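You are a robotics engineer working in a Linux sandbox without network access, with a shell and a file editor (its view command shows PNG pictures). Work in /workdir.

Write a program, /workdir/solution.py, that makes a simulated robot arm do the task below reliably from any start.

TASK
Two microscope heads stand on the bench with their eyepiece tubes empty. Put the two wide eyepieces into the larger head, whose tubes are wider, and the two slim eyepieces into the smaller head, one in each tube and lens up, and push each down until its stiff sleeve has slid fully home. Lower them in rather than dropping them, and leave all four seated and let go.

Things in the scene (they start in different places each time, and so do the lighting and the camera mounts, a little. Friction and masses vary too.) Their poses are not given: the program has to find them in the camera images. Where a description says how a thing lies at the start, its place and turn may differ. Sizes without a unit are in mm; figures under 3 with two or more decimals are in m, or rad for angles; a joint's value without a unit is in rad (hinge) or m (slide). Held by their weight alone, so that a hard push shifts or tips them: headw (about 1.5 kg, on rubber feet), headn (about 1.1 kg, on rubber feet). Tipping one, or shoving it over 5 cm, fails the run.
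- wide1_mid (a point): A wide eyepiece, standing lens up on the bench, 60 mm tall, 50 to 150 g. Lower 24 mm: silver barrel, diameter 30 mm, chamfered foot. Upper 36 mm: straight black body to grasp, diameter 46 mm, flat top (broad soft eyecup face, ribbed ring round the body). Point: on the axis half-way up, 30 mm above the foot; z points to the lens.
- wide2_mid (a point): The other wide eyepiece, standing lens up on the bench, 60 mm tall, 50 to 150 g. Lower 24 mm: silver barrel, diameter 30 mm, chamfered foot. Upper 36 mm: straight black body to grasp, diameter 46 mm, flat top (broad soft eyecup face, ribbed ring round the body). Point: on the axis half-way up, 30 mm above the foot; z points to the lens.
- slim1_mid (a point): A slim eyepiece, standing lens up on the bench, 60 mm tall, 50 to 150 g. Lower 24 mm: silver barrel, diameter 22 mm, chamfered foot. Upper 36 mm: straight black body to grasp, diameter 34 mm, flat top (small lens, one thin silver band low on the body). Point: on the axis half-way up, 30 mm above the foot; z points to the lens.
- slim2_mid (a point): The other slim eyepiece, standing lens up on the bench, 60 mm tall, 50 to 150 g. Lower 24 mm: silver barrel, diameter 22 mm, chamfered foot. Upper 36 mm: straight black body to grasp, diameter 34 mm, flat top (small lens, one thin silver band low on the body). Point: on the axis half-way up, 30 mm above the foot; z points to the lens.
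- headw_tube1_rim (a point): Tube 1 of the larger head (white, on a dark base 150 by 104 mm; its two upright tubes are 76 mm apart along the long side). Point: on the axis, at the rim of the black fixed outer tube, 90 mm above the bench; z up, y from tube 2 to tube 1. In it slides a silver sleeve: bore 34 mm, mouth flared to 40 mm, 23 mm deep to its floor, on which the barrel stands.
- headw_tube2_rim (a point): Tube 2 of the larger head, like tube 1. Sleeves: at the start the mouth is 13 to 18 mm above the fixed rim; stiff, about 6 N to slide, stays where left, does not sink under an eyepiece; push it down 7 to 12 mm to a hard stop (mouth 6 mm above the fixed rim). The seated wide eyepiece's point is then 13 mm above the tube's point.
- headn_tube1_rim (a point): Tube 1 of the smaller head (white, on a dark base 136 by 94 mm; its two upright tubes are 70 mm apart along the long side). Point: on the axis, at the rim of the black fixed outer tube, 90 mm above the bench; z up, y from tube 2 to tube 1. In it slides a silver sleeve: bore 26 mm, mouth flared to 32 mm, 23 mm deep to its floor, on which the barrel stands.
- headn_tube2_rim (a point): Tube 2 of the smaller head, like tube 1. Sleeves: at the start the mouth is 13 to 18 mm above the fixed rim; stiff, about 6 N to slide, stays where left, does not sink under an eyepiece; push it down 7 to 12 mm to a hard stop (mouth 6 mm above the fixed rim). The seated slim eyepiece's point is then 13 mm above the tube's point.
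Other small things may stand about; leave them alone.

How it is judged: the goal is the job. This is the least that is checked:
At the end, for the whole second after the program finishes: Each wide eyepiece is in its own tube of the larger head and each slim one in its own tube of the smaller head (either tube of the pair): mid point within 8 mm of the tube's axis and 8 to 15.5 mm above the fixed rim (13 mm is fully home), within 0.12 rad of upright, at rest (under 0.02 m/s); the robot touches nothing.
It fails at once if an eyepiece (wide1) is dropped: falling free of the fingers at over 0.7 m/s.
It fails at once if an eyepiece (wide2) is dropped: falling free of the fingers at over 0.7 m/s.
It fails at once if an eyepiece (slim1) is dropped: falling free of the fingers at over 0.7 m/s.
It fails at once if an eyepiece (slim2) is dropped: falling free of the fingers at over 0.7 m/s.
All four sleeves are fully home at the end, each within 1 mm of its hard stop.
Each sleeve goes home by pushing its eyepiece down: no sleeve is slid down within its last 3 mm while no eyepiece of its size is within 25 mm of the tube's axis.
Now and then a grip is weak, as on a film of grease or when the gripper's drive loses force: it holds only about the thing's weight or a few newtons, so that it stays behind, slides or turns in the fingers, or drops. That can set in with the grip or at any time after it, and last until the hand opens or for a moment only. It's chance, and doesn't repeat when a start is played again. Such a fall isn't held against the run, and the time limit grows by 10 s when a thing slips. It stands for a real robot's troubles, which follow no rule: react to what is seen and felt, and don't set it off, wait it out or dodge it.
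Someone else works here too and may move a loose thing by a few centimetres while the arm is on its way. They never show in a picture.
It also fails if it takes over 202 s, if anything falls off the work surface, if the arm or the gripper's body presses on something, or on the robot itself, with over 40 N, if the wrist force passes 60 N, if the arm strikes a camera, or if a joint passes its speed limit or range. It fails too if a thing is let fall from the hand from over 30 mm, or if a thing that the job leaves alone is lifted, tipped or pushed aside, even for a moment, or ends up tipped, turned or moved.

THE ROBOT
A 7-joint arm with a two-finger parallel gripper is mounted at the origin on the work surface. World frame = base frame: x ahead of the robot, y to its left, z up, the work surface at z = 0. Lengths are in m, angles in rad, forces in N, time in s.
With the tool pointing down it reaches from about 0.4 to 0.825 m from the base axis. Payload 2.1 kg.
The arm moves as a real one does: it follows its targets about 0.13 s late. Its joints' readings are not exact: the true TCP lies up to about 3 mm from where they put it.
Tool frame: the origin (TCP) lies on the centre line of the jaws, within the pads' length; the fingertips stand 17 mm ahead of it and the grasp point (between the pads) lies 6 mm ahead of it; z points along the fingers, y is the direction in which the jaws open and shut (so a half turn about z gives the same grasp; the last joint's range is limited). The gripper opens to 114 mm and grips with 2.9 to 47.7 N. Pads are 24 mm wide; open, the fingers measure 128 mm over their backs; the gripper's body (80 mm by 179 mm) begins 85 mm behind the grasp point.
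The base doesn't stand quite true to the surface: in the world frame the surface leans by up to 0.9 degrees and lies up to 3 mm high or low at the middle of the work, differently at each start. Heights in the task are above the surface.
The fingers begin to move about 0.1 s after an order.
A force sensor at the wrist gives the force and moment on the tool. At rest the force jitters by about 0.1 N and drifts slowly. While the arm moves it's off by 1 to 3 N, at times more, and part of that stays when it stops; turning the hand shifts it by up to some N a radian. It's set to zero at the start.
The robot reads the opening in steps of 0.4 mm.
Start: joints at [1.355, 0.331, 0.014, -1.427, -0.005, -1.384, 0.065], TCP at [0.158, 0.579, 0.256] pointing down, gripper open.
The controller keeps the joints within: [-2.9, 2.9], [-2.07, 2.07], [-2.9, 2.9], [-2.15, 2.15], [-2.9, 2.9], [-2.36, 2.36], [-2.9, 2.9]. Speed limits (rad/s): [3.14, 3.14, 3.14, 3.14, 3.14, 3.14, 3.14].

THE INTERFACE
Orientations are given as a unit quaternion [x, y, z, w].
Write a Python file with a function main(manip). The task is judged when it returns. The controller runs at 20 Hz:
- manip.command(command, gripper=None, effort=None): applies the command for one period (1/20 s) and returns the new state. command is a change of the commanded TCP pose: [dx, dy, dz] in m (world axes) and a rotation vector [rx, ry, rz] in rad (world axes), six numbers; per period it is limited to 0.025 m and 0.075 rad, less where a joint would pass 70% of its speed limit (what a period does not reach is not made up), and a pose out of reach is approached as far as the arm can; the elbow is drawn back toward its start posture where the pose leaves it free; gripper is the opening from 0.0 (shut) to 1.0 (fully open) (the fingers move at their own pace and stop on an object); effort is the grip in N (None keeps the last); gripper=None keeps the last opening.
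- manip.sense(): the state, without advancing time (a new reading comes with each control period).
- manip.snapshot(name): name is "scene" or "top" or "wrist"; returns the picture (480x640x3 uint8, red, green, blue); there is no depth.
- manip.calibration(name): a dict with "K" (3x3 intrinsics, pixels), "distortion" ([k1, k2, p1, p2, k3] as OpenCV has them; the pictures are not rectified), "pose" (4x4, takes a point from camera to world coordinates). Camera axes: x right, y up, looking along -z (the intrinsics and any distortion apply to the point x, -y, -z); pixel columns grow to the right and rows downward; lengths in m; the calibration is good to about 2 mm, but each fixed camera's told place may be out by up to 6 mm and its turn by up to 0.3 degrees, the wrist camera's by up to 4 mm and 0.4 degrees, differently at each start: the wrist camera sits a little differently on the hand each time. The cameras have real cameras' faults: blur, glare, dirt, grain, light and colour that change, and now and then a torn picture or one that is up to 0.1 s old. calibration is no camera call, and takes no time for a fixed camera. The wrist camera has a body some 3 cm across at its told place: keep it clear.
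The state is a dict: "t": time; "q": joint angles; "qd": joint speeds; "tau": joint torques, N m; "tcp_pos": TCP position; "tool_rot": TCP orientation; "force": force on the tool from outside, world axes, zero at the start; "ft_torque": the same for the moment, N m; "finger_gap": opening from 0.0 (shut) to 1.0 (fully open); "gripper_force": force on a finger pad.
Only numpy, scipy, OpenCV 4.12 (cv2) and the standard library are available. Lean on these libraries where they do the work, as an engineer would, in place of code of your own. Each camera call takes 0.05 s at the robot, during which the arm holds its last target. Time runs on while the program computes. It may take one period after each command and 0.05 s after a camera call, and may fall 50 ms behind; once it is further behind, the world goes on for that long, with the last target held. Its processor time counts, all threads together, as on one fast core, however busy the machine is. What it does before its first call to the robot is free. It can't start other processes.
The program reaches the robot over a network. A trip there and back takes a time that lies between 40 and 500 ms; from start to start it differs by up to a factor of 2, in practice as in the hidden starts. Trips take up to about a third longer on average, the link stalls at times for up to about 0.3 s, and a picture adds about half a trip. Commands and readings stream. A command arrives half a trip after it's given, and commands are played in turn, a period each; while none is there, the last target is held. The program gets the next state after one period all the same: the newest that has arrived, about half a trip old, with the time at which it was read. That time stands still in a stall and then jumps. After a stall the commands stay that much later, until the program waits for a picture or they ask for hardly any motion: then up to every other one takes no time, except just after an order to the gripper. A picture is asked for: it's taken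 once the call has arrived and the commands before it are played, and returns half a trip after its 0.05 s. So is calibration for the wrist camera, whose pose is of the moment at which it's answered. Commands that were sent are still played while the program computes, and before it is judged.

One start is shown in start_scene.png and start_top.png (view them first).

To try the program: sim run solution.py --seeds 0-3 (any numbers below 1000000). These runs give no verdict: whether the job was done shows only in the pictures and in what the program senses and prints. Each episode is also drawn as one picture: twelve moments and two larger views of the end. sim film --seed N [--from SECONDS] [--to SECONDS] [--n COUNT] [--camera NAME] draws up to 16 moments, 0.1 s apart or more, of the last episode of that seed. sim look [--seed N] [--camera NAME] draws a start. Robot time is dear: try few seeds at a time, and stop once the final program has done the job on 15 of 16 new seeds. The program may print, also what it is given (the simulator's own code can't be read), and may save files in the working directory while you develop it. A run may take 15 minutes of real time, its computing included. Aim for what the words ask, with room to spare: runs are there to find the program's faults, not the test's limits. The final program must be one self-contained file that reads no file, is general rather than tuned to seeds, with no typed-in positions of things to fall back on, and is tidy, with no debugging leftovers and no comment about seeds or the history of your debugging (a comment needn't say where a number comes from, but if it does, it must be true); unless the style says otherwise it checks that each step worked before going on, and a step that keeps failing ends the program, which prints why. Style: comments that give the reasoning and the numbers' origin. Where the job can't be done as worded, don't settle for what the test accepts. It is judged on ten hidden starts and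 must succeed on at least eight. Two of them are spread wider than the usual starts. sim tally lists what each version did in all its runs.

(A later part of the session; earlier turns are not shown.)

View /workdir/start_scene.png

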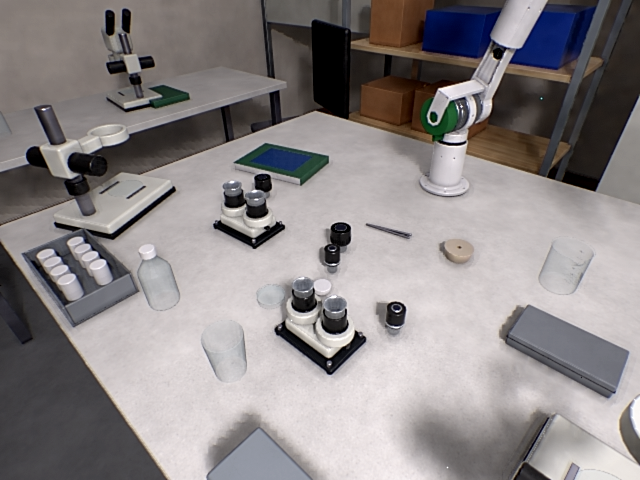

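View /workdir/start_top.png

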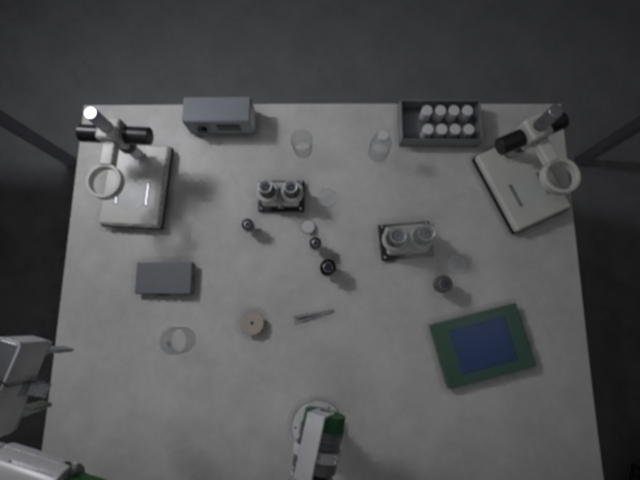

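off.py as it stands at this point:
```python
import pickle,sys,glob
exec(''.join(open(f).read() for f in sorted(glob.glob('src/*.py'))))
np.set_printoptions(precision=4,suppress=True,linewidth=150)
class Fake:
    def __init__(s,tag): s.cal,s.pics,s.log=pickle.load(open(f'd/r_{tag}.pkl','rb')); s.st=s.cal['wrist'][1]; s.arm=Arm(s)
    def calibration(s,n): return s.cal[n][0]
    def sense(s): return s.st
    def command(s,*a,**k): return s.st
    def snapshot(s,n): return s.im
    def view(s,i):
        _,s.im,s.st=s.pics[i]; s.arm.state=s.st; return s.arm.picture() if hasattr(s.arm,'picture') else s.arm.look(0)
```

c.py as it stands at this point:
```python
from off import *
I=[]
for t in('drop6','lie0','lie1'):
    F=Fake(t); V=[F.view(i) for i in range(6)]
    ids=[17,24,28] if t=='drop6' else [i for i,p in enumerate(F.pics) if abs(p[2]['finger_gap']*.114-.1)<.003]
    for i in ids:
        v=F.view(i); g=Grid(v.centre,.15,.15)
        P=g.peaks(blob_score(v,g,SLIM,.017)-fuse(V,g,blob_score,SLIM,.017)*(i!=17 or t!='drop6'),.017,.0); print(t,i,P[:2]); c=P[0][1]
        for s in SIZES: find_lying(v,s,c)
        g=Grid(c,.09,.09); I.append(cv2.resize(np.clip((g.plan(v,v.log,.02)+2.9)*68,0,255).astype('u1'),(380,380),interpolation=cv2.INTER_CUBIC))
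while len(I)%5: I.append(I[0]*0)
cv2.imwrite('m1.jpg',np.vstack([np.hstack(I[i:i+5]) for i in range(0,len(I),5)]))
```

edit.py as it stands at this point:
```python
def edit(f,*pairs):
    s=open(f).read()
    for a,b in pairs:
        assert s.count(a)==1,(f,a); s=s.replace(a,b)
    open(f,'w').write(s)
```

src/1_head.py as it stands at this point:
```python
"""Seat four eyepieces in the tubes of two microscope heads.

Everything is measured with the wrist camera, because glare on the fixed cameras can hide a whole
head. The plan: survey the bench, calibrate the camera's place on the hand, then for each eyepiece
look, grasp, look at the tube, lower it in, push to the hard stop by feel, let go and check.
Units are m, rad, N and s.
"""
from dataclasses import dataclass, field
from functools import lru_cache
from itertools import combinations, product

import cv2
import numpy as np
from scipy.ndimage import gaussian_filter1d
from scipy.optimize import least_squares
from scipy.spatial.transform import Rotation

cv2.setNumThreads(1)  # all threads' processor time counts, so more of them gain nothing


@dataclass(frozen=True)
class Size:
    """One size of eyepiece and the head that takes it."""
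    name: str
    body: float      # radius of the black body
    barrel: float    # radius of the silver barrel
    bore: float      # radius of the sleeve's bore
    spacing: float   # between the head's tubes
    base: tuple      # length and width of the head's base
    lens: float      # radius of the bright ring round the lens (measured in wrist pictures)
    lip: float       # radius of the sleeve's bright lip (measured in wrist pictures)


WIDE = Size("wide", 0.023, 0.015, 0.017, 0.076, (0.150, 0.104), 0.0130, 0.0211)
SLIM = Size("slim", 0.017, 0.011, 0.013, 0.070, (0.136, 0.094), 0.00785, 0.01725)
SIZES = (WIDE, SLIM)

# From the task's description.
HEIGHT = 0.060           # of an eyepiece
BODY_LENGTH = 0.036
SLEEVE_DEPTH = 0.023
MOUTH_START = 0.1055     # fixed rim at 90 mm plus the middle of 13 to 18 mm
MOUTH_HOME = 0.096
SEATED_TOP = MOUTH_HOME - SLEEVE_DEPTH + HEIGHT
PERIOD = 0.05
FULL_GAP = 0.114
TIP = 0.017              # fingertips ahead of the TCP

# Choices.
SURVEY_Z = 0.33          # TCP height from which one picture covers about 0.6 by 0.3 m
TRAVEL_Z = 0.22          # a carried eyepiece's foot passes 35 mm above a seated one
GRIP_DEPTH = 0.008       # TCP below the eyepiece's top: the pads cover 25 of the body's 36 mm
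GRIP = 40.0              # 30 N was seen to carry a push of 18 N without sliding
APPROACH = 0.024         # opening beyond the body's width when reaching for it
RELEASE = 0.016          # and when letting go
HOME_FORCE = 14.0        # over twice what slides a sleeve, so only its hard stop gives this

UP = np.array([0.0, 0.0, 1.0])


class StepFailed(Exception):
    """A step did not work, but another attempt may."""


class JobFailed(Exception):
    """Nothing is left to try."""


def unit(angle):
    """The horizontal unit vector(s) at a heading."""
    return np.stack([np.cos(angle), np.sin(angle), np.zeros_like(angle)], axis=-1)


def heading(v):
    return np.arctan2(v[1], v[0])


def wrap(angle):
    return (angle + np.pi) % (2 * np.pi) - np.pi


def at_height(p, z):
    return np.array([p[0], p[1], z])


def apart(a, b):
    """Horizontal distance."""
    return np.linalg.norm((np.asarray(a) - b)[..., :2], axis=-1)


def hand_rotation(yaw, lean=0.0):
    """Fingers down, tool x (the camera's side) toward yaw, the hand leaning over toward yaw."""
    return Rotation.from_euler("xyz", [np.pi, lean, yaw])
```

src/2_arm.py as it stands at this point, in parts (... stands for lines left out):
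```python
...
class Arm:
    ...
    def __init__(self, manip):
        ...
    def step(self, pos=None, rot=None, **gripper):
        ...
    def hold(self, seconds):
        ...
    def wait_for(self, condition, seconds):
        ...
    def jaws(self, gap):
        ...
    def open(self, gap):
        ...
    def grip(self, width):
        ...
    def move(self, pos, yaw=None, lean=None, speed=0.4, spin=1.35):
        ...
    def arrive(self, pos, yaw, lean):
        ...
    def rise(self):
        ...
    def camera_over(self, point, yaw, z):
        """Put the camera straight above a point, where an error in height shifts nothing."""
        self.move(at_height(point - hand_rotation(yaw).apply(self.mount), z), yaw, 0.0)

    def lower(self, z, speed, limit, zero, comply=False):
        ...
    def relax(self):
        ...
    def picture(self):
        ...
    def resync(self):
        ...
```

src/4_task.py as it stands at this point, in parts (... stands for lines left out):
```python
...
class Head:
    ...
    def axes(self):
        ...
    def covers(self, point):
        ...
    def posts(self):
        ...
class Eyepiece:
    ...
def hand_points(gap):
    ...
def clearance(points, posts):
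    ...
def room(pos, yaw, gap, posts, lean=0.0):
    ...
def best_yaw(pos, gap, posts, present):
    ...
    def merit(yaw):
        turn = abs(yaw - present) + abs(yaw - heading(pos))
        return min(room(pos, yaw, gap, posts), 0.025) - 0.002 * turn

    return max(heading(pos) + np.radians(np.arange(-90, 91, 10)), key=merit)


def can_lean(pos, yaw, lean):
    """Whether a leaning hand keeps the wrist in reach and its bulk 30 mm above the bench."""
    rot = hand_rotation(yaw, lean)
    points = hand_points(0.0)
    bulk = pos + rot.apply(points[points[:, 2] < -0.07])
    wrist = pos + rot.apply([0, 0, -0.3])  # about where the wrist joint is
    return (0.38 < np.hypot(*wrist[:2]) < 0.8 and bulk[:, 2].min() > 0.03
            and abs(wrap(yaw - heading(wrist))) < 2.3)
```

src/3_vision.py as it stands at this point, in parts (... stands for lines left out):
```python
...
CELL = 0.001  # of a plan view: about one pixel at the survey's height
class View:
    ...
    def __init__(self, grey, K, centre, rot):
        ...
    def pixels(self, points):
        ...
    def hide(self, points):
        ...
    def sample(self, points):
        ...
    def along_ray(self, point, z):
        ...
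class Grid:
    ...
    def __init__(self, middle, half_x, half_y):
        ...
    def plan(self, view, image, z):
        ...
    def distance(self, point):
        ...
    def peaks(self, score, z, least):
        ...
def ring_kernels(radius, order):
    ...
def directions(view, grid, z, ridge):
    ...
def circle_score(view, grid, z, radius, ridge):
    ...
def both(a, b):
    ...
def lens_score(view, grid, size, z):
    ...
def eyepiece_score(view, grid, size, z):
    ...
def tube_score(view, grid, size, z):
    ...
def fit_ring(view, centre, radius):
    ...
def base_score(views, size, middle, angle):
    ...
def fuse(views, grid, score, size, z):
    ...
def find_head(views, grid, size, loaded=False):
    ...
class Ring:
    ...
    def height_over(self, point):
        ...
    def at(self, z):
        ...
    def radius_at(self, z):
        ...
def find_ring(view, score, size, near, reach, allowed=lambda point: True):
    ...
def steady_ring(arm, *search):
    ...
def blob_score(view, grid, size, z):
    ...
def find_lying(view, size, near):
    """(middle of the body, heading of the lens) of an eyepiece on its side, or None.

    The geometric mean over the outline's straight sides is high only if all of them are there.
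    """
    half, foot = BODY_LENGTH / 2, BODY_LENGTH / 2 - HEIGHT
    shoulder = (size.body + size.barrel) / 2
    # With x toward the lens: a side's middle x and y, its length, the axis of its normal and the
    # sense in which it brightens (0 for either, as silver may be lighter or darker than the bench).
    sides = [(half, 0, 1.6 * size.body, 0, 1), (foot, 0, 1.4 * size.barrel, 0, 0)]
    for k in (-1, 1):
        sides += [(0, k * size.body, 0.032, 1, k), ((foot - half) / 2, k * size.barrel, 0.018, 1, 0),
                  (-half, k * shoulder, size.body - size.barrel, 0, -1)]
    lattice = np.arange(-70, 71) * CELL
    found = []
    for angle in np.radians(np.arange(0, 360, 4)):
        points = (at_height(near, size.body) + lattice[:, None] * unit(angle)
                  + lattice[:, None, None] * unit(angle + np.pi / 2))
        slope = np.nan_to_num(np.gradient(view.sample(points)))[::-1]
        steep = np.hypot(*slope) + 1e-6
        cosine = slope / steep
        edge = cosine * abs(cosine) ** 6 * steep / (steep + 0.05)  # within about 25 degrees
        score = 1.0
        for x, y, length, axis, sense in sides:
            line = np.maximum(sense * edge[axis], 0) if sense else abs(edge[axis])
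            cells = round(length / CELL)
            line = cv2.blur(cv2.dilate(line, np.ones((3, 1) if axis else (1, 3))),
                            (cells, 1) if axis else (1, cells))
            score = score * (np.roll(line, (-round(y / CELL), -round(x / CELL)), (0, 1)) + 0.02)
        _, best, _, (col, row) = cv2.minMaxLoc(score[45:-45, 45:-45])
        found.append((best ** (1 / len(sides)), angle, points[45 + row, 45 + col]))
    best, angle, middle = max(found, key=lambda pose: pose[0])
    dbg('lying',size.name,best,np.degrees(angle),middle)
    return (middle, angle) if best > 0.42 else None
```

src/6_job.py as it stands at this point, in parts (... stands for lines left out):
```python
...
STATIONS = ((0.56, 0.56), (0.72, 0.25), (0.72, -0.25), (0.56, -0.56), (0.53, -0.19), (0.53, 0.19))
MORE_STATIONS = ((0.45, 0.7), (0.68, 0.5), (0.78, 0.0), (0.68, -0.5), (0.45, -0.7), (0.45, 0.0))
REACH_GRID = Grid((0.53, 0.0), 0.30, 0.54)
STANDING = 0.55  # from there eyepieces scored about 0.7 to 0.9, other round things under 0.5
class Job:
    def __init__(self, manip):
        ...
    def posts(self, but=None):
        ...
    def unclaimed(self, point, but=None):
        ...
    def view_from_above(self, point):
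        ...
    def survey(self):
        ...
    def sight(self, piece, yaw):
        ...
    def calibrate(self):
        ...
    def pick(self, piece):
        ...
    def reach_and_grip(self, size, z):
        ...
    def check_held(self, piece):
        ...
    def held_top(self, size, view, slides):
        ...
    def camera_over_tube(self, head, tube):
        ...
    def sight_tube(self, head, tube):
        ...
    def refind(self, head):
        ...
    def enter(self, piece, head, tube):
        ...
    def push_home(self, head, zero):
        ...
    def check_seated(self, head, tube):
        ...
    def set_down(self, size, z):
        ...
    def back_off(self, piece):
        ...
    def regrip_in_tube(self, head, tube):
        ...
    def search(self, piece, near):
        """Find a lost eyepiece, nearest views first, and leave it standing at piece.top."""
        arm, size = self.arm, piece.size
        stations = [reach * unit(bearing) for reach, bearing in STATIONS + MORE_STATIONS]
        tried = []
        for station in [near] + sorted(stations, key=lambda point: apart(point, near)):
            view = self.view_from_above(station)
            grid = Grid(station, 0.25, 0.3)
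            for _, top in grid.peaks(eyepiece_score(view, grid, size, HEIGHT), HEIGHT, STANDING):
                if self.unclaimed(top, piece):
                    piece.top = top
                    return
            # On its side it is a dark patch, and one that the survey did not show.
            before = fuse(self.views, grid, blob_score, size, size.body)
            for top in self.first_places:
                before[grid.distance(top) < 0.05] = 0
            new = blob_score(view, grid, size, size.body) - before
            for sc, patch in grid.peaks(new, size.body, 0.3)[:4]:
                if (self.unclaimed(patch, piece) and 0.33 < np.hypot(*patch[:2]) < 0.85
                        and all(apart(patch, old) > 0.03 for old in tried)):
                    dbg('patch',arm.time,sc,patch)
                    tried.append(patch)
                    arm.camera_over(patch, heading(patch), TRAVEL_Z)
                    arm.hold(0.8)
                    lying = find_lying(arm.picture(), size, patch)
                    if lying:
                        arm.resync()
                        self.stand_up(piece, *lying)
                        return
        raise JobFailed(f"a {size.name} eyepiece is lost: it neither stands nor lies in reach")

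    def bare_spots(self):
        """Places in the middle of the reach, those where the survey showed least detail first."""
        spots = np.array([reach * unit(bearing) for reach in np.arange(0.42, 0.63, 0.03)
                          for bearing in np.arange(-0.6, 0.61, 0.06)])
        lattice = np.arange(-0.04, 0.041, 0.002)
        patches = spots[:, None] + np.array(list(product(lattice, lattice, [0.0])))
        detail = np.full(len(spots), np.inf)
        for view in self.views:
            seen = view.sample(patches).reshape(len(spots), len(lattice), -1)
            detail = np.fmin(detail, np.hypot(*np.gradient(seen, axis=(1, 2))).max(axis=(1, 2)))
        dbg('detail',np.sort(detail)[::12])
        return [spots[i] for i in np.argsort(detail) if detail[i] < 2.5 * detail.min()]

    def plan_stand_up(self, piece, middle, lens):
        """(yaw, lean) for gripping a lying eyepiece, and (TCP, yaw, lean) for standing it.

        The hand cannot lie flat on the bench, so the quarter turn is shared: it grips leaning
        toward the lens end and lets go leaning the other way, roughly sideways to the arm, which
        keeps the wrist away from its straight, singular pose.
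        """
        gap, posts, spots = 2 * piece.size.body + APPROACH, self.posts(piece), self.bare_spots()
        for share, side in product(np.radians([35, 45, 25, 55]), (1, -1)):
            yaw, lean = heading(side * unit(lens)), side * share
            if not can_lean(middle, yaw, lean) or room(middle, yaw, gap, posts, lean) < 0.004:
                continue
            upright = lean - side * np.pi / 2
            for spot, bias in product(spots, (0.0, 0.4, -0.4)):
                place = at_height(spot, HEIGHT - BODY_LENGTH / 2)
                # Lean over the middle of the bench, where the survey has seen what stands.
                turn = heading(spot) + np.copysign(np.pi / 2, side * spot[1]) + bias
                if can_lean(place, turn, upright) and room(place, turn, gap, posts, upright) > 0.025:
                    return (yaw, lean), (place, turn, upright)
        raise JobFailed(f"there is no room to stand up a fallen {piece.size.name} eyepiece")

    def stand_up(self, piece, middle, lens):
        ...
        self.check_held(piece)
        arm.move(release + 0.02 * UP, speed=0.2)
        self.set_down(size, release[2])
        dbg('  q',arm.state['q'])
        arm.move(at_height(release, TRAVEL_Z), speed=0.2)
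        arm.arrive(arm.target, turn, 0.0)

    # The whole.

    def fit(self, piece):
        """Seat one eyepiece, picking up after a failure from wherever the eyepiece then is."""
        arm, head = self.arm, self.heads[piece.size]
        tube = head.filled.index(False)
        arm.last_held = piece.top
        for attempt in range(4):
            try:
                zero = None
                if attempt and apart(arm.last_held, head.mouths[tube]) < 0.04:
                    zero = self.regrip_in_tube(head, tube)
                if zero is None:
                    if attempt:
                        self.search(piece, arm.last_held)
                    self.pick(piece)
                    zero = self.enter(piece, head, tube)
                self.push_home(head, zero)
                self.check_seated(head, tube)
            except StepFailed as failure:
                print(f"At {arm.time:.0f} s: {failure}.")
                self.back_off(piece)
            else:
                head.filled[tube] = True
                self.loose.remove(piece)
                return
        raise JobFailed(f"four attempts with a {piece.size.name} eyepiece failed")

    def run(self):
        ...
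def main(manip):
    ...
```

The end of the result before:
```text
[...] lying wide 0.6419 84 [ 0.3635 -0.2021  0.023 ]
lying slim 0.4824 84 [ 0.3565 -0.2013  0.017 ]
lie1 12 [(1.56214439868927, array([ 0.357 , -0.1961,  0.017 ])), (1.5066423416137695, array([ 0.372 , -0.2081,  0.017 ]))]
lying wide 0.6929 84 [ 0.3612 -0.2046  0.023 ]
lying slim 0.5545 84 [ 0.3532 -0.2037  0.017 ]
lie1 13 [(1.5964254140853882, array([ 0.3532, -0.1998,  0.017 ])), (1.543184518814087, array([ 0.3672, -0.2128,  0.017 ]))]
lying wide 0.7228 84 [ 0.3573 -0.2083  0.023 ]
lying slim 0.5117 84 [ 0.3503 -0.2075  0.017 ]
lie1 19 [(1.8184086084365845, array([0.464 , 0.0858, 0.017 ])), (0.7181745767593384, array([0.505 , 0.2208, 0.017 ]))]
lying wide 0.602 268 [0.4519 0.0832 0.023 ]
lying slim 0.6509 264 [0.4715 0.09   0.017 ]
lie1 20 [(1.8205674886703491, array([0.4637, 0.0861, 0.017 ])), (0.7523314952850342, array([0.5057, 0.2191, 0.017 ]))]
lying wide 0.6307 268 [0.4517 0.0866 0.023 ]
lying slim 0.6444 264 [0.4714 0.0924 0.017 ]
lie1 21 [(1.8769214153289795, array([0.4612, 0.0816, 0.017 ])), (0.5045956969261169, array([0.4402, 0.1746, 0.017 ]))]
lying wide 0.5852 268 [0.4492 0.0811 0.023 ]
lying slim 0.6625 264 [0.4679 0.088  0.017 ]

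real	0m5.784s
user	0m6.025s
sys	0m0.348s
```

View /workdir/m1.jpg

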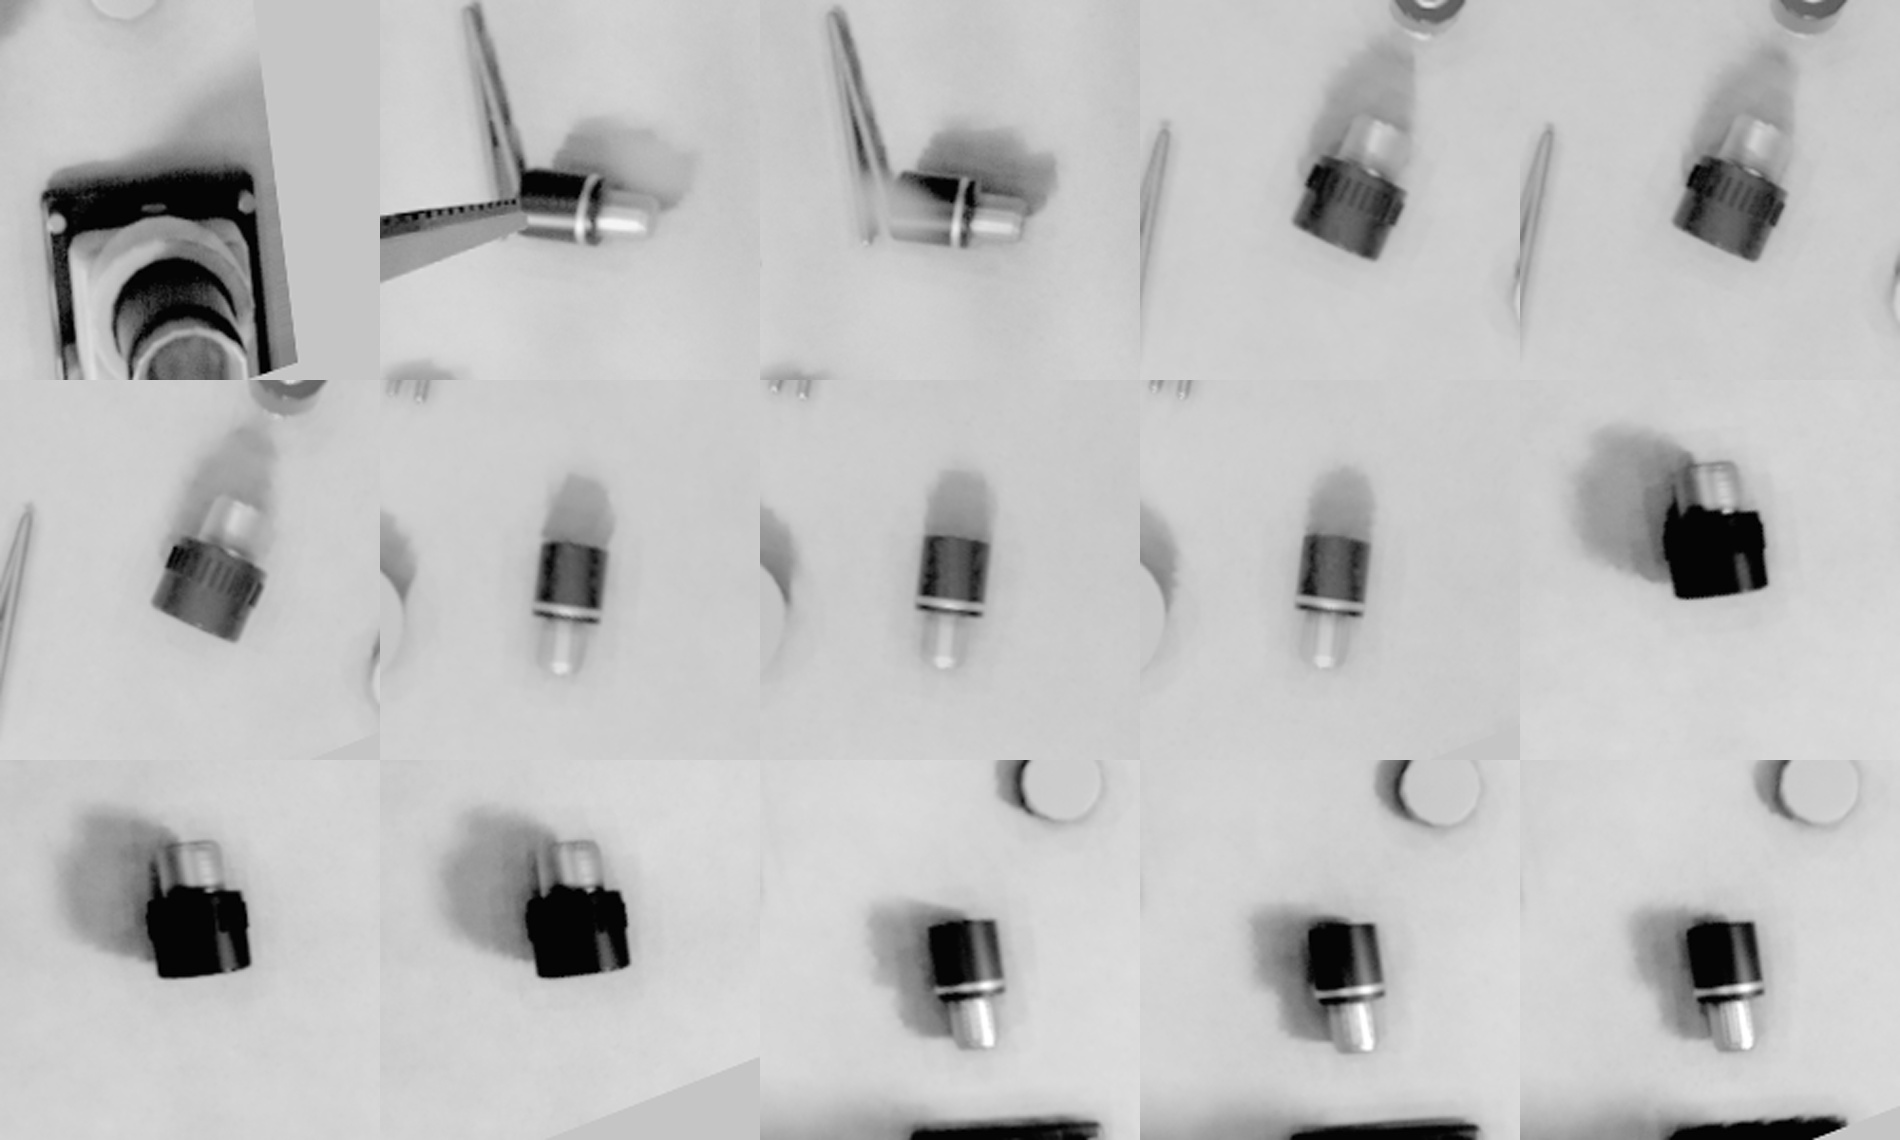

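```bash
cd /workdir; cat > c.py <<'E'
from off import *
S=[l[0] for t in('lie0','lie1','260586') for l in Fake(t).log[::10]]
Q=np.array([s['q'] for s in S]);P=np.array([s['tcp_pos'] for s in S]);RT=Rotation.from_quat([s['tool_rot'] for s in S])
out=[]
for sg in product((1,-1),repeat=6):
    q=Q*np.r_[1,sg]; R1=Rotation.from_euler('ZYZ',q[:,:3]);R2=R1*Rotation.from_euler('Y',q[:,3:4]);R3=R2*Rotation.from_euler('ZYZ',q[:,4:])
    D=R3.inv()*RT; e=(D*D.mean().inv()).magnitude().max()
    A=np.concatenate([np.tile(UP[:,None],(len(q),1,1)),R1.as_matrix(),R2.as_matrix()[:,:,::2],R3.as_matrix()[:,:,2:]],2).reshape(-1,7);x=np.linalg.lstsq(A,P.ravel())[0]
    out.append((e,sg,x,abs(A@x-P.ravel()).max(),D.mean().as_rotvec()))
for o in sorted(out,key=lambda o:o[0])[:2]: print(o)
E
python3 c.py
```

```text
(np.float64(6.704494390168023e-16), (1, 1, -1, 1, -1, 1), array([ 0.2495, -0.0078, -0.0402,  0.4788,  0.0293,  0.4597,  0.3337]), np.float64(0.09997209945205922), array([0.    , 0.    , 3.1416]))
(np.float64(0.9925807118308788), (1, 1, 1, -1, 1, 1), array([ 0.0407,  0.8998, -0.045 ,  0.1976,  0.3101,  0.3828,  0.1825]), np.float64(0.15580744109956873), array([ 0.5016,  0.1909, -3.0756]))
```

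```bash
cd /workdir; cat > c.py <<'E'
from off import *
S=[l[0] for t in('lie0','lie1','260586') for l in Fake(t).log[::10]]
Q=np.array([s['q'] for s in S]);P=np.array([s['tcp_pos'] for s in S]);RT=Rotation.from_quat([s['tool_rot'] for s in S])
q=Q*[1,1,1,-1,1,-1,1];Rs=[];R=Rotation.identity(len(q))
for i,a in enumerate('ZYZYZYZ'): R=R*Rotation.from_euler(a,q[:,i:i+1]); Rs.append(R.as_matrix())
cols=[(0,2),(0,0),(0,1),(1,0),(2,0),(2,1),(2,2),(3,0),(4,0),(4,1),(4,2),(5,0),(6,2)]
A=np.stack([Rs[i][:,:,j] for i,j in cols],2).reshape(-1,len(cols));x=np.linalg.lstsq(A,P.ravel())[0];print(dict(zip(cols,x.round(3).tolist())),abs(A@x-P.ravel()).max())
F=Fake('lie1')
for s,_,_ in F.log[::6]:
    if 24<s['t']<33 or 50<s['t']<55: print(round(s['t'],1),s['q'],abs(s['qd']).max().round(2))
E
python3 c.py
```

```text
{(0, 2): 0.214, (0, 0): -0.0, (0, 1): 0.066, (1, 0): -0.0, (2, 0): 0.0, (2, 1): -0.067, (2, 2): 0.475, (3, 0): -0.0, (4, 0): 0.0, (4, 1): -0.036, (4, 2): 0.452, (5, 0): 0.0, (6, 2): 0.323} 1.27675647831893e-15
24.1 [ 0.7164  0.301   0.0154 -1.9534 -0.0058 -0.8863  0.4309] 0.08
24.4 [ 0.724   0.3096  0.0065 -1.9564 -0.0025 -0.8749  0.428 ] 0.03
24.7 [ 0.7306  0.3106 -0.0016 -1.9563  0.0003 -0.875   0.4252] 0.02
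25.0 [ 0.7366  0.3119 -0.0086 -1.9548  0.0032 -0.8753  0.4226] 0.02
25.3 [ 0.7421  0.3131 -0.0145 -1.9531  0.0067 -0.8757  0.4204] 0.04
25.6 [ 0.7485  0.2557 -0.0214 -1.9077  0.0074 -0.9837  0.4196] 0.69
26.0 [ 0.7526  0.1462 -0.0254 -1.7657  0.0054 -1.2284  0.4211] 0.26
26.3 [ 0.7543  0.1376 -0.0292 -1.753   0.005  -1.2509  0.4254] 0.08
26.6 [ 0.7328  0.0789 -0.0869 -1.814   0.0063 -1.2412  0.5378] 0.68
26.9 [ 0.6567 -0.0154 -0.1921 -1.9082 -0.0035 -1.2435  0.7517] 0.69
27.2 [ 0.5517 -0.0708 -0.2992 -1.9556 -0.0213 -1.2505  0.9302] 0.58
27.5 [ 0.4291 -0.0787 -0.4085 -1.9608 -0.0311 -1.2467  1.0662] 0.51
27.8 [ 0.2568 -0.011  -0.5318 -1.9058 -0.0044 -1.2464  1.1839] 0.61
28.1 [ 0.1166  0.0583 -0.5705 -1.8512  0.0322 -1.236   1.24  ] 0.26
28.4 [ 0.0971  0.0478 -0.5164 -1.8663 -0.0255 -1.2212  1.3075] 0.72
28.7 [ 0.1933  0.0046 -0.4243 -1.9753 -0.3023 -1.1603  1.6096] 1.03
29.0 [ 0.2936  0.0197 -0.3574 -2.0747 -0.556  -1.1492  1.9083] 0.96
29.3 [ 0.4745  0.1099 -0.4199 -2.133  -0.723  -1.1734  2.1405] 1.3
29.6 [ 0.7921  0.2956 -0.6914 -2.1424 -0.75   -1.1433  2.2573] 0.19
29.9 [ 0.8036  0.3046 -0.7106 -2.1459 -0.75   -1.1428  2.2606] 0.01
30.2 [ 0.8037  0.3056 -0.712  -2.1468 -0.7509 -1.144   2.2605] 0.0
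30.5 [ 0.8223  0.3283 -0.7377 -2.1468 -0.7373 -1.1278  2.2556] 0.53
30.8 [ 0.9953  0.6799 -1.0104 -2.1471 -0.4264 -0.8481  2.0723] 1.41
31.1 [ 1.0171  0.9877 -1.0859 -2.1466 -0.0659 -0.6582  1.8427] 0.82
31.4 [ 1.0083  1.0511 -1.0849 -2.1465  0.0146 -0.6198  1.8026] 0.04
31.7 [ 1.0086  1.0515 -1.0837 -2.147   0.0174 -0.6177  1.8039] 0.01
32.0 [ 1.0074  1.052  -1.083  -2.1471  0.0177 -0.6174  1.8049] 0.0
32.3 [ 1.0072  1.0521 -1.083  -2.1471  0.0178 -0.6173  1.8051] 0.0
32.6 [ 1.0454  0.988  -1.1623 -2.1332 -0.0183 -0.6964  1.7623] 0.56
32.9 [ 1.1464  0.8621 -1.3431 -2.0623 -0.0926 -0.8751  1.6686] 0.4
50.1 [ 0.5172  0.0176 -0.0813 -1.8959  0.0028 -1.2288  0.0851] 0.17
50.4 [ 0.5173  0.0137 -0.0817 -1.8865  0.0018 -1.2437  0.0661] 0.35
50.7 [ 0.4876  0.0355 -0.0974 -1.8607  0.0035 -1.2489 -0.2406] 1.5
51.0 [ 0.4347  0.072  -0.1085 -1.8229  0.008  -1.2507 -0.6701] 1.53
51.3 [ 0.3686  0.1106 -0.1089 -1.7814  0.012  -1.2515 -1.116 ] 0.9
51.6 [ 0.3509  0.1188 -0.1042 -1.7728  0.018  -1.2508 -1.2126] 0.15
51.9 [ 0.2667  0.1112 -0.1281 -1.7981  0.1981 -1.202  -1.3912] 0.84
52.2 [ 0.1288  0.1255 -0.1615 -1.8389  0.4648 -1.1832 -1.6729] 0.94
52.5 [-0.0061  0.1798 -0.1719 -1.8734  0.7001 -1.2266 -1.9306] 0.89
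52.8 [-0.1522  0.2728 -0.1634 -1.9063  0.9045 -1.323  -2.1737] 0.48
53.1 [-0.1841  0.2899 -0.1413 -1.9165  0.9439 -1.3455 -2.2105] 0.04
53.4 [-0.1999  0.2899 -0.1288 -1.9205  0.9439 -1.3445 -2.208 ] 0.04
53.7 [-0.2111  0.2866 -0.1162 -1.9229  0.9422 -1.3415 -2.2053] 0.04
54.0 [-0.2235  0.316  -0.1025 -1.9443  0.955  -1.3074 -2.2501] 0.33
54.3 [-0.2444  0.4145 -0.0824 -1.9801  0.9911 -1.2322 -2.3652] 0.38
54.6 [-0.2634  0.4971 -0.0668 -1.9962  1.0217 -1.179  -2.4514] 0.09
54.9 [-0.2639  0.5024 -0.0655 -1.9962  1.0246 -1.1762 -2.4571] 0.01
```

```bash
cd /workdir; python3 - <<'E'
from edit import edit
edit('src/1_head.py',('''# Choices.''','''# The arm's links, fitted to its own joint and TCP readings; its sideways offsets are left out.
SHOULDER_Z, UPPER_ARM, FOREARM, HAND = 0.214, 0.475, 0.452, 0.323

# Choices.'''))
edit('src/2_arm.py',('''        self.move(at_height(point - hand_rotation(yaw).apply(self.mount), z), yaw, 0.0)
''','''        pos = point - hand_rotation(yaw).apply(self.mount)
        # Near the base go higher: with the wrist under 0.47 m from the shoulder the elbow is
        # almost folded to its limit.
        lowest = SHOULDER_Z - HAND + np.sqrt(max(0.47 ** 2 - pos[:2] @ pos[:2], 0))
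        self.move(at_height(pos, max(z, lowest)), yaw, 0.0)
'''))
s=open('src/4_task.py').read()
s=s[:s.index('def can_lean')]+'''def can_lean(pos, yaw, lean):
    """Whether a leaning hand keeps its bulk 30 mm off the bench and the joints off their limits."""
    rot = hand_rotation(yaw, lean)
    points = hand_points(0.0)
    if (pos + rot.apply(points[points[:, 2] < -0.07]))[:, 2].min() < 0.03:
        return False
    # The joints with the elbow straight up, which is where the controller draws it.
    wrist = pos - rot.apply(HAND * UP) - SHOULDER_Z * UP
    elbow = np.arccos(np.clip((wrist @ wrist - UPPER_ARM ** 2 - FOREARM ** 2)
                              / (2 * UPPER_ARM * FOREARM), -1, 1))
    pitch = np.arctan2(np.hypot(*wrist[:2]), wrist[2]) + elbow / 2  # the links are nearly equal
    forearm = Rotation.from_euler("ZY", [heading(wrist), pitch])
    fifth, sixth, seventh = (forearm.inv() * rot).as_euler("ZYZ")
    return 0.6 < elbow < 2.05 and abs(fifth) < 2 and 0.4 < sixth < 2.2 and abs(seventh) > 0.5


'''
s=s.replace('''    return 0.6 < elbow < 2.05 and abs(fifth) < 2 and 0.4 < sixth < 2.2 and abs(seventh) > 0.5
''','''    return (0.6 < elbow < 2.05 and abs(fifth) < 2.0 and 0.4 < sixth < 2.2
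            and abs(wrap(seventh + np.pi)) < 2.65)
''')
open('src/4_task.py','w').write(s)
edit('src/3_vision.py',('(middle of the body, heading of the lens) of an eyepiece on its side, or None.','(score, middle of the body, heading of the lens) of the best fit of a lying eyepiece.'),
('return (middle, angle) if best > 0.42 else None','return best, middle, angle'))
edit('src/6_job.py',('''                    lying = find_lying(arm.picture(), size, patch)
                    if lying:
                        arm.resync()
                        self.stand_up(piece, *lying)
''','''                    close = arm.picture()
                    arm.resync()
                    fits = {each: find_lying(close, each, patch) for each in SIZES}
                    score, middle, lens = fits[size]
                    # Lying eyepieces scored 0.51 to 0.72 in trials, and a head's base 0.39.
                    if score >= max(0.48, *(fit[0] for fit in fits.values())):
                        self.stand_up(piece, middle, lens)
'''),('(0.0, 0.4, -0.4)','(0.0, 0.35, -0.35, 0.7, -0.7)'),('np.arange(0.42, 0.63, 0.03)','np.arange(0.45, 0.7, 0.03)'))
E
cat > c.py <<'E'
from off import *
for r in (.36,.4,.44,.48,.52,.6,.7,.78):
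    print(r,''.join(str(sum(can_lean(np.array([r,0,.02]),heading(sd*unit(a)),sd*sh) for sh,sd in product(np.radians([35,45,25,55]),(1,-1)))) for a in np.radians(np.arange(0,360,15))))
for sd in(1,-1):
  for sh in (15,25,35,45,55):
    print(sd,sh,[''.join(str(int(can_lean(np.array([r,0,.042]),sd*np.pi/2+b,sd*np.radians(sh-90)))) for b in(-.7,-.35,0,.35,.7)) for r in (.45,.51,.57,.63,.69)])
E
python3 c.py
```

```text
0.36 333220000000000000002233
0.4 333354000000000000045333
0.44 333356400000000000465333
0.48 333366600000000000666333
0.52 333466660000000006666433
0.6 333666666420002466666633
0.7 122666666662126666666622
0.78 000026666662126666662000
1 15 ['00000', '00000', '00000', '00000', '00000']
1 25 ['00000', '01110', '01111', '11111', '11110']
1 35 ['00100', '01110', '01111', '11111', '11111']
1 45 ['00110', '01110', '01111', '11111', '11111']
1 55 ['00110', '01111', '01111', '11111', '11111']
-1 15 ['00000', '00000', '00000', '00000', '00000']
-1 25 ['00000', '00000', '00000', '00000', '00000']
-1 35 ['00111', '01111', '01111', '11111', '11111']
-1 45 ['00111', '01111', '01111', '11111', '11111']
-1 55 ['00111', '01111', '01111', '11111', '11111']
```

```bash
cd /workdir; python3 - <<'E'
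from edit import edit
s=open('src/6_job.py').read()
a,b=s.index('    def plan_stand_up('),s.index('    # The whole.')
s=s[:a]+'''    def grips(self, piece, middle, lens, shares):
        """The (side, lean) at which the hand can take a lying eyepiece, leaning toward its lens.

        side is 1 with the camera at the lens end and -1 with it at the foot.
        """
        gap, posts = 2 * piece.size.body + APPROACH, self.posts(piece)
        for share, side in product(np.radians(shares), (1, -1)):
            yaw, lean = heading(side * unit(lens)), side * share
            if can_lean(middle, yaw, lean) and room(middle, yaw, gap, posts, lean) > 0.004:
                yield side, lean

    def plan_transfer(self, piece, middle, lens):
        """Poses (body's middle, yaw, lean) to take and leave a lying eyepiece; whether it stands.

        The hand cannot lie flat on the bench, so the quarter turn is shared: it grips leaning
        toward the lens and lets go leaning the other way, roughly sideways to the arm. Where it
        cannot grip like that, it first lays the eyepiece down somewhere that it can.
        """
        gap, posts, spots = 2 * piece.size.body + APPROACH, self.posts(piece), self.bare_spots()
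        halves = (35, 45, 25, 55)

        def free(pos, yaw, lean):
            return room(pos, yaw, gap, posts, lean) > 0.025 and can_lean(pos, yaw, lean)

        for side, lean in self.grips(piece, middle, lens, halves):
            for spot, bias in product(spots, (0.0, 0.35, -0.35, 0.7, -0.7)):
                # Lean over the middle of the bench, where the survey has seen what stands.
                yaw = heading(spot) + np.copysign(np.pi / 2, side * spot[1]) + bias
                leave = at_height(spot, HEIGHT - BODY_LENGTH / 2), yaw, lean - side * np.pi / 2
                if free(*leave):
                    return (middle, heading(side * unit(lens)), lean), leave, True
        for side, lean in self.grips(piece, middle, lens, (0, -20, -35)):
            for spot, bias in product(spots, (1.0, -1.0, 0.0)):
                place, turned = at_height(spot, piece.size.body), heading(spot) + bias
                leave = place, heading(side * unit(turned)), lean
                if free(*leave) and any(self.grips(piece, place, turned, halves)):
                    return (middle, heading(side * unit(lens)), lean), leave, False
        raise JobFailed(f"there is no room to stand up a fallen {piece.size.name} eyepiece")

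    def lean_over(self, middle, yaw, lean, above):
        """Bring the leaning hand above a body's middle; return the TCP height for holding it."""
        arm = self.arm
        level = min(self.heads.values(), key=lambda head: apart(head.middle, middle)).level
        # Holding back 8 mm keeps the fingertips off the bench beside a slim body.
        pos = middle + level * UP - hand_rotation(yaw, lean).apply(0.008 * UP)
        arm.move(at_height(pos, TRAVEL_Z), yaw, 0.0)
        arm.arrive(at_height(pos, TRAVEL_Z - 0.04), yaw, lean)
        arm.move(pos + above * UP, speed=0.2)
        return pos[2]

    def straighten(self):
        self.arm.move(at_height(self.arm.target, TRAVEL_Z), speed=0.25)
        self.arm.move(self.arm.target, lean=0.0, spin=0.8)

    def recover(self, piece):
        """Leave a lost eyepiece standing at piece.top."""
        for _ in range(3):
            lying = self.search(piece, self.arm.last_held)
            if lying is None:
                return
            take, leave, stands = self.plan_transfer(piece, *lying)
            dbg('transfer',self.arm.time,take,leave,stands)
            self.arm.jaws(2 * piece.size.body + APPROACH)
            z = self.lean_over(*take, above=0.045)
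            self.arm.hold(0.5)
            self.reach_and_grip(piece.size, z)
            dbg('  q',self.arm.state['q'])
            piece.top = at_height(leave[0], HEIGHT)
            self.straighten()
            z = self.lean_over(*leave, above=0.02)
            self.check_held(piece)
            self.set_down(piece.size, z)
            dbg('  q',self.arm.state['q'])
            self.straighten()
            if stands:
                return
        raise JobFailed(f"a fallen {piece.size.name} eyepiece cannot be stood up")

'''+s[b:]
open('src/6_job.py','w').write(s)
edit('src/6_job.py',('''                        self.stand_up(piece, middle, lens)
                        return
''','''                        return middle, lens
'''),('''                    piece.top = top
                    return
''','''                    piece.top = top
                    return None
'''),('self.search(piece, arm.last_held)','self.recover(piece)'),
('''"""Find a lost eyepiece, nearest views first, and leave it standing at piece.top."""''','''"""Find a lost eyepiece: note where it stands, or return (middle, lens heading) if it lies."""'''))
E
cat > inj.py <<'E'

MODES=eval(open('modes.txt').read())
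_enter=Job.enter; _cnt=[0]
def _e(self,piece,head,tube):
    arm=self.arm; tag='%06d'%(abs(arm.manip.cal['top'][0]['pose'][0][3])*1e6); mode=MODES.get(tag,{}).get(_cnt[0]); _cnt[0]+=1
    if mode:
        st=Arm.step; n=[0,None]
        def step(*a,**kw):
            n[0]+=1
            d=apart(arm.target,head.mouths[tube])
            if n[1] is None and ((mode[0]=='travel' and n[0]==mode[1]) or (mode[0] in('tube','soft') and d<.004 and arm.target[2]<mode[1])):
                n[1]=n[0]; print('INJECT',mode,arm.time); kw=dict(effort=3.) if mode[0]=='soft' else dict(gripper=(2*piece.size.body+.003)/.114)
            elif n[1] and n[0]==n[1]+6 and mode[0]!='soft': kw=dict(gripper=0.)
            st(arm,*a,**kw)
        arm.step=step
    return _enter(self,piece,head,tube)
Job.enter=_e
E
echo "{'258489':{1:('travel',6),3:('soft',.15)},'264392':{0:('tube',.16),2:('travel',7)}}" > modes.txt
cat src/*.py inj.py harness.py > t.py; sim run t.py --seeds 3-4 | grep -v -e ^....head -e '  z' -e '\[(0' -e detail
```

```text
seed 3: ran (72.33 s, 3.93 s of it while the program computed)
  peaks (forces smoothed over 0.04 s; joint_speed as a share of its limit): {'wrist_N': 23.96, 'joint_speed': 0.55}; upsets: ['wide1 was moved 25 mm at 14.9 s']
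  printed:
    tag 258489
    cal 22.82 [-0.3024  1.5857]
    pick 26.52 slim [ 0.5251 -0.3493  0.06  ] -0.9366 0.016
      tube 35.75 [0.6797 0.0883 0.1059] -1.441
      top [-0.0013 -0.0001  0.008 ]
      push 42.21 True [-6.723  -0.4    23.1127] miss 3.114 40.02
      top [-0.0004 -0.0015  0.008 ]
      seated 45.01 [ 0.2654 -0.8766  0.    ]
    pick 47.69 slim [ 0.4273 -0.0548  0.06  ] -1.345 0.06986
    INJECT ('travel', 6) 54.05
      tube 56.31 [0.6611 0.0207 0.1049] -1.36
    At 56 s: a slim eyepiece slipped out of the fingers.
    patch 58.55 0.8809 [0.5004 0.2177 0.017 ]
    lying wide 0.2886 100 [0.4853 0.1998 0.023 ]
    lying slim 0.283 212 [0.4924 0.1833 0.017 ]
    patch 63.23 1.032 [0.415 0.237 0.017]
    lying wide 0.3756 72 [0.4301 0.2058 0.023 ]
    lying slim 0.3338 60 [0.4268 0.2094 0.017 ]
    patch 68.12 1.635 [0.5855 0.0199 0.017 ]
    lying wide 0.4329 52 [0.5848 0.0077 0.023 ]
    lying slim 0.5729 56 [0.5788 0.0136 0.017 ]
    Stopped: there is no room to stand up a fallen slim eyepiece.
seed 4: stopped at 153.25 s: the program stopped with an error, or used up its computing time (153.25 s, 3.47 s of it while the program computed)
  peaks (forces smoothed over 0.04 s; joint_speed as a share of its limit): {'wrist_N': 31.75, 'joint_speed': 0.57}
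  printed:
    Traceback (most recent call last):
      File "/workdir/t.py", line 1132, in main
        finally: open('d/l_%s.txt'%tag,'w').write('\n'.join(_LOG)); _pk.dump((r.cal,r.pics,r.log),open('d/r_%s.pkl'%tag,'wb'))
                                                                    ~~~~~~~~^^^^^^^^^^^^^^^^^^^^^^^^^^^^^^^^^^^^^^^^^^^^^^^^^^
    OSError: [Errno 27] File too large
    tag 264392
    cal 19.59 [-1.0179  1.4701]
    pick 22.09 slim [ 0.5057 -0.0903  0.06  ] -0.6974 0.02853
      tube 29.75 [ 0.5968 -0.1323  0.1055] -1.261
      top [-0.001  -0.0002  0.008 ]
    INJECT ('tube', 0.16) 32.1917
      blocked [ 0.0001 -0.0004  0.0024] [-0.324   0.1705  5.5556]
    At 42 s: no empty tube is seen on the slim head.
      push 50.08 True [-4.8002  1.7196 21.1762] miss -1.705 40.01
      top [-0.0005 -0.0009  0.008 ]
      seated 52.62 [ 1.6894 -2.9333  0.    ]
    pick 55.51 wide [0.4963 0.0588 0.06  ] -0.05796 0.02764
      tube 63.3 [0.6218 0.1955 0.1048] 0.6558
      top [ 0.0008 -0.0002  0.008 ]
      push 69.81 True [-2.8524 -0.3765 20.8089] miss -0.04914 40
      top [ 0.0007 -0.0003  0.008 ]
      seated 72.32 [ 0.3442 -0.648   0.    ]
    pick 75.28 wide [ 0.4486 -0.1676  0.06  ] -0.3578 0.06374
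    INJECT ('travel', 7) 81.1583
      tube 83.27 [0.5973 0.1236 0.1056] 0.7281
    At 83 s: a wide eyepiece slipped out of the fingers.
    patch 85.28 1.736 [0.4537 0.028  0.023 ]
    lying wide 0.3991 80 [0.4547 0.0451 0.023 ]
    lying slim 0.377 264 [0.4513 0.0142 0.017 ]
    patch 87.47 0.5685 [0.5407 0.09   0.023 ]
    lying wide 0.3228 272 [0.5633 0.1028 0.023 ]
    lying slim 0.3342 196 [0.5556 0.1036 0.017 ]
    pick 93.8 wide [0.4558 0.0433 0.06  ] -0.09186 0.064
      tube 101.9 [0.5973 0.1235 0.1065] 0.7276
      top None
      tube 103.1 [0.5973 0.1233 0.1069] 0.7276
      top None
      tube 104.3 [0.5973 0.1234 0.1062] 0.7271
      top None
    At 104 s: a wide eyepiece does not line up with its tube.
      setdown -0.0002596 [-5.9136  1.0412 29.2712]
    pick 115 wide [0.4575 0.0432 0.06  ] 0.0944 0.064
      tube 123 [0.5973 0.1234 0.1058] 0.7274
      top None
      tube 124.3 [0.5973 0.1234 0.1064] 0.7273
      top None
      tube 125.5 [0.5973 0.1234 0.1062] 0.7273
      top None
    At 126 s: a wide eyepiece does not line up with its tube.
      setdown -0.0002431 [-6.2941  0.4669 28.1734]
    pick 135.8 wide [0.4581 0.0433 0.06  ] 0.09662 0.064
      tube 143.8 [0.5973 0.1233 0.1063] 0.7274
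      top None
      tube 145.1 [0.5973 0.1234 0.1065] 0.7272
      top None
      tube 146.3 [0.5973 0.1233 0.1069] 0.7273
      top None
    At 146 s: a wide eyepiece does not line up with its tube.
      setdown -0.0002251 [-6.0012 -0.497  27.1881]
    Stopped: four attempts with a wide eyepiece failed.
seed 3 drawn, picture: /workdir/pics/film_23_3.png
seed 4 drawn, picture: /workdir/pics/film_23_4.png
2 run
```

View /workdir/pics/film_23_4.png

View /workdir/pics/film_23_3.png

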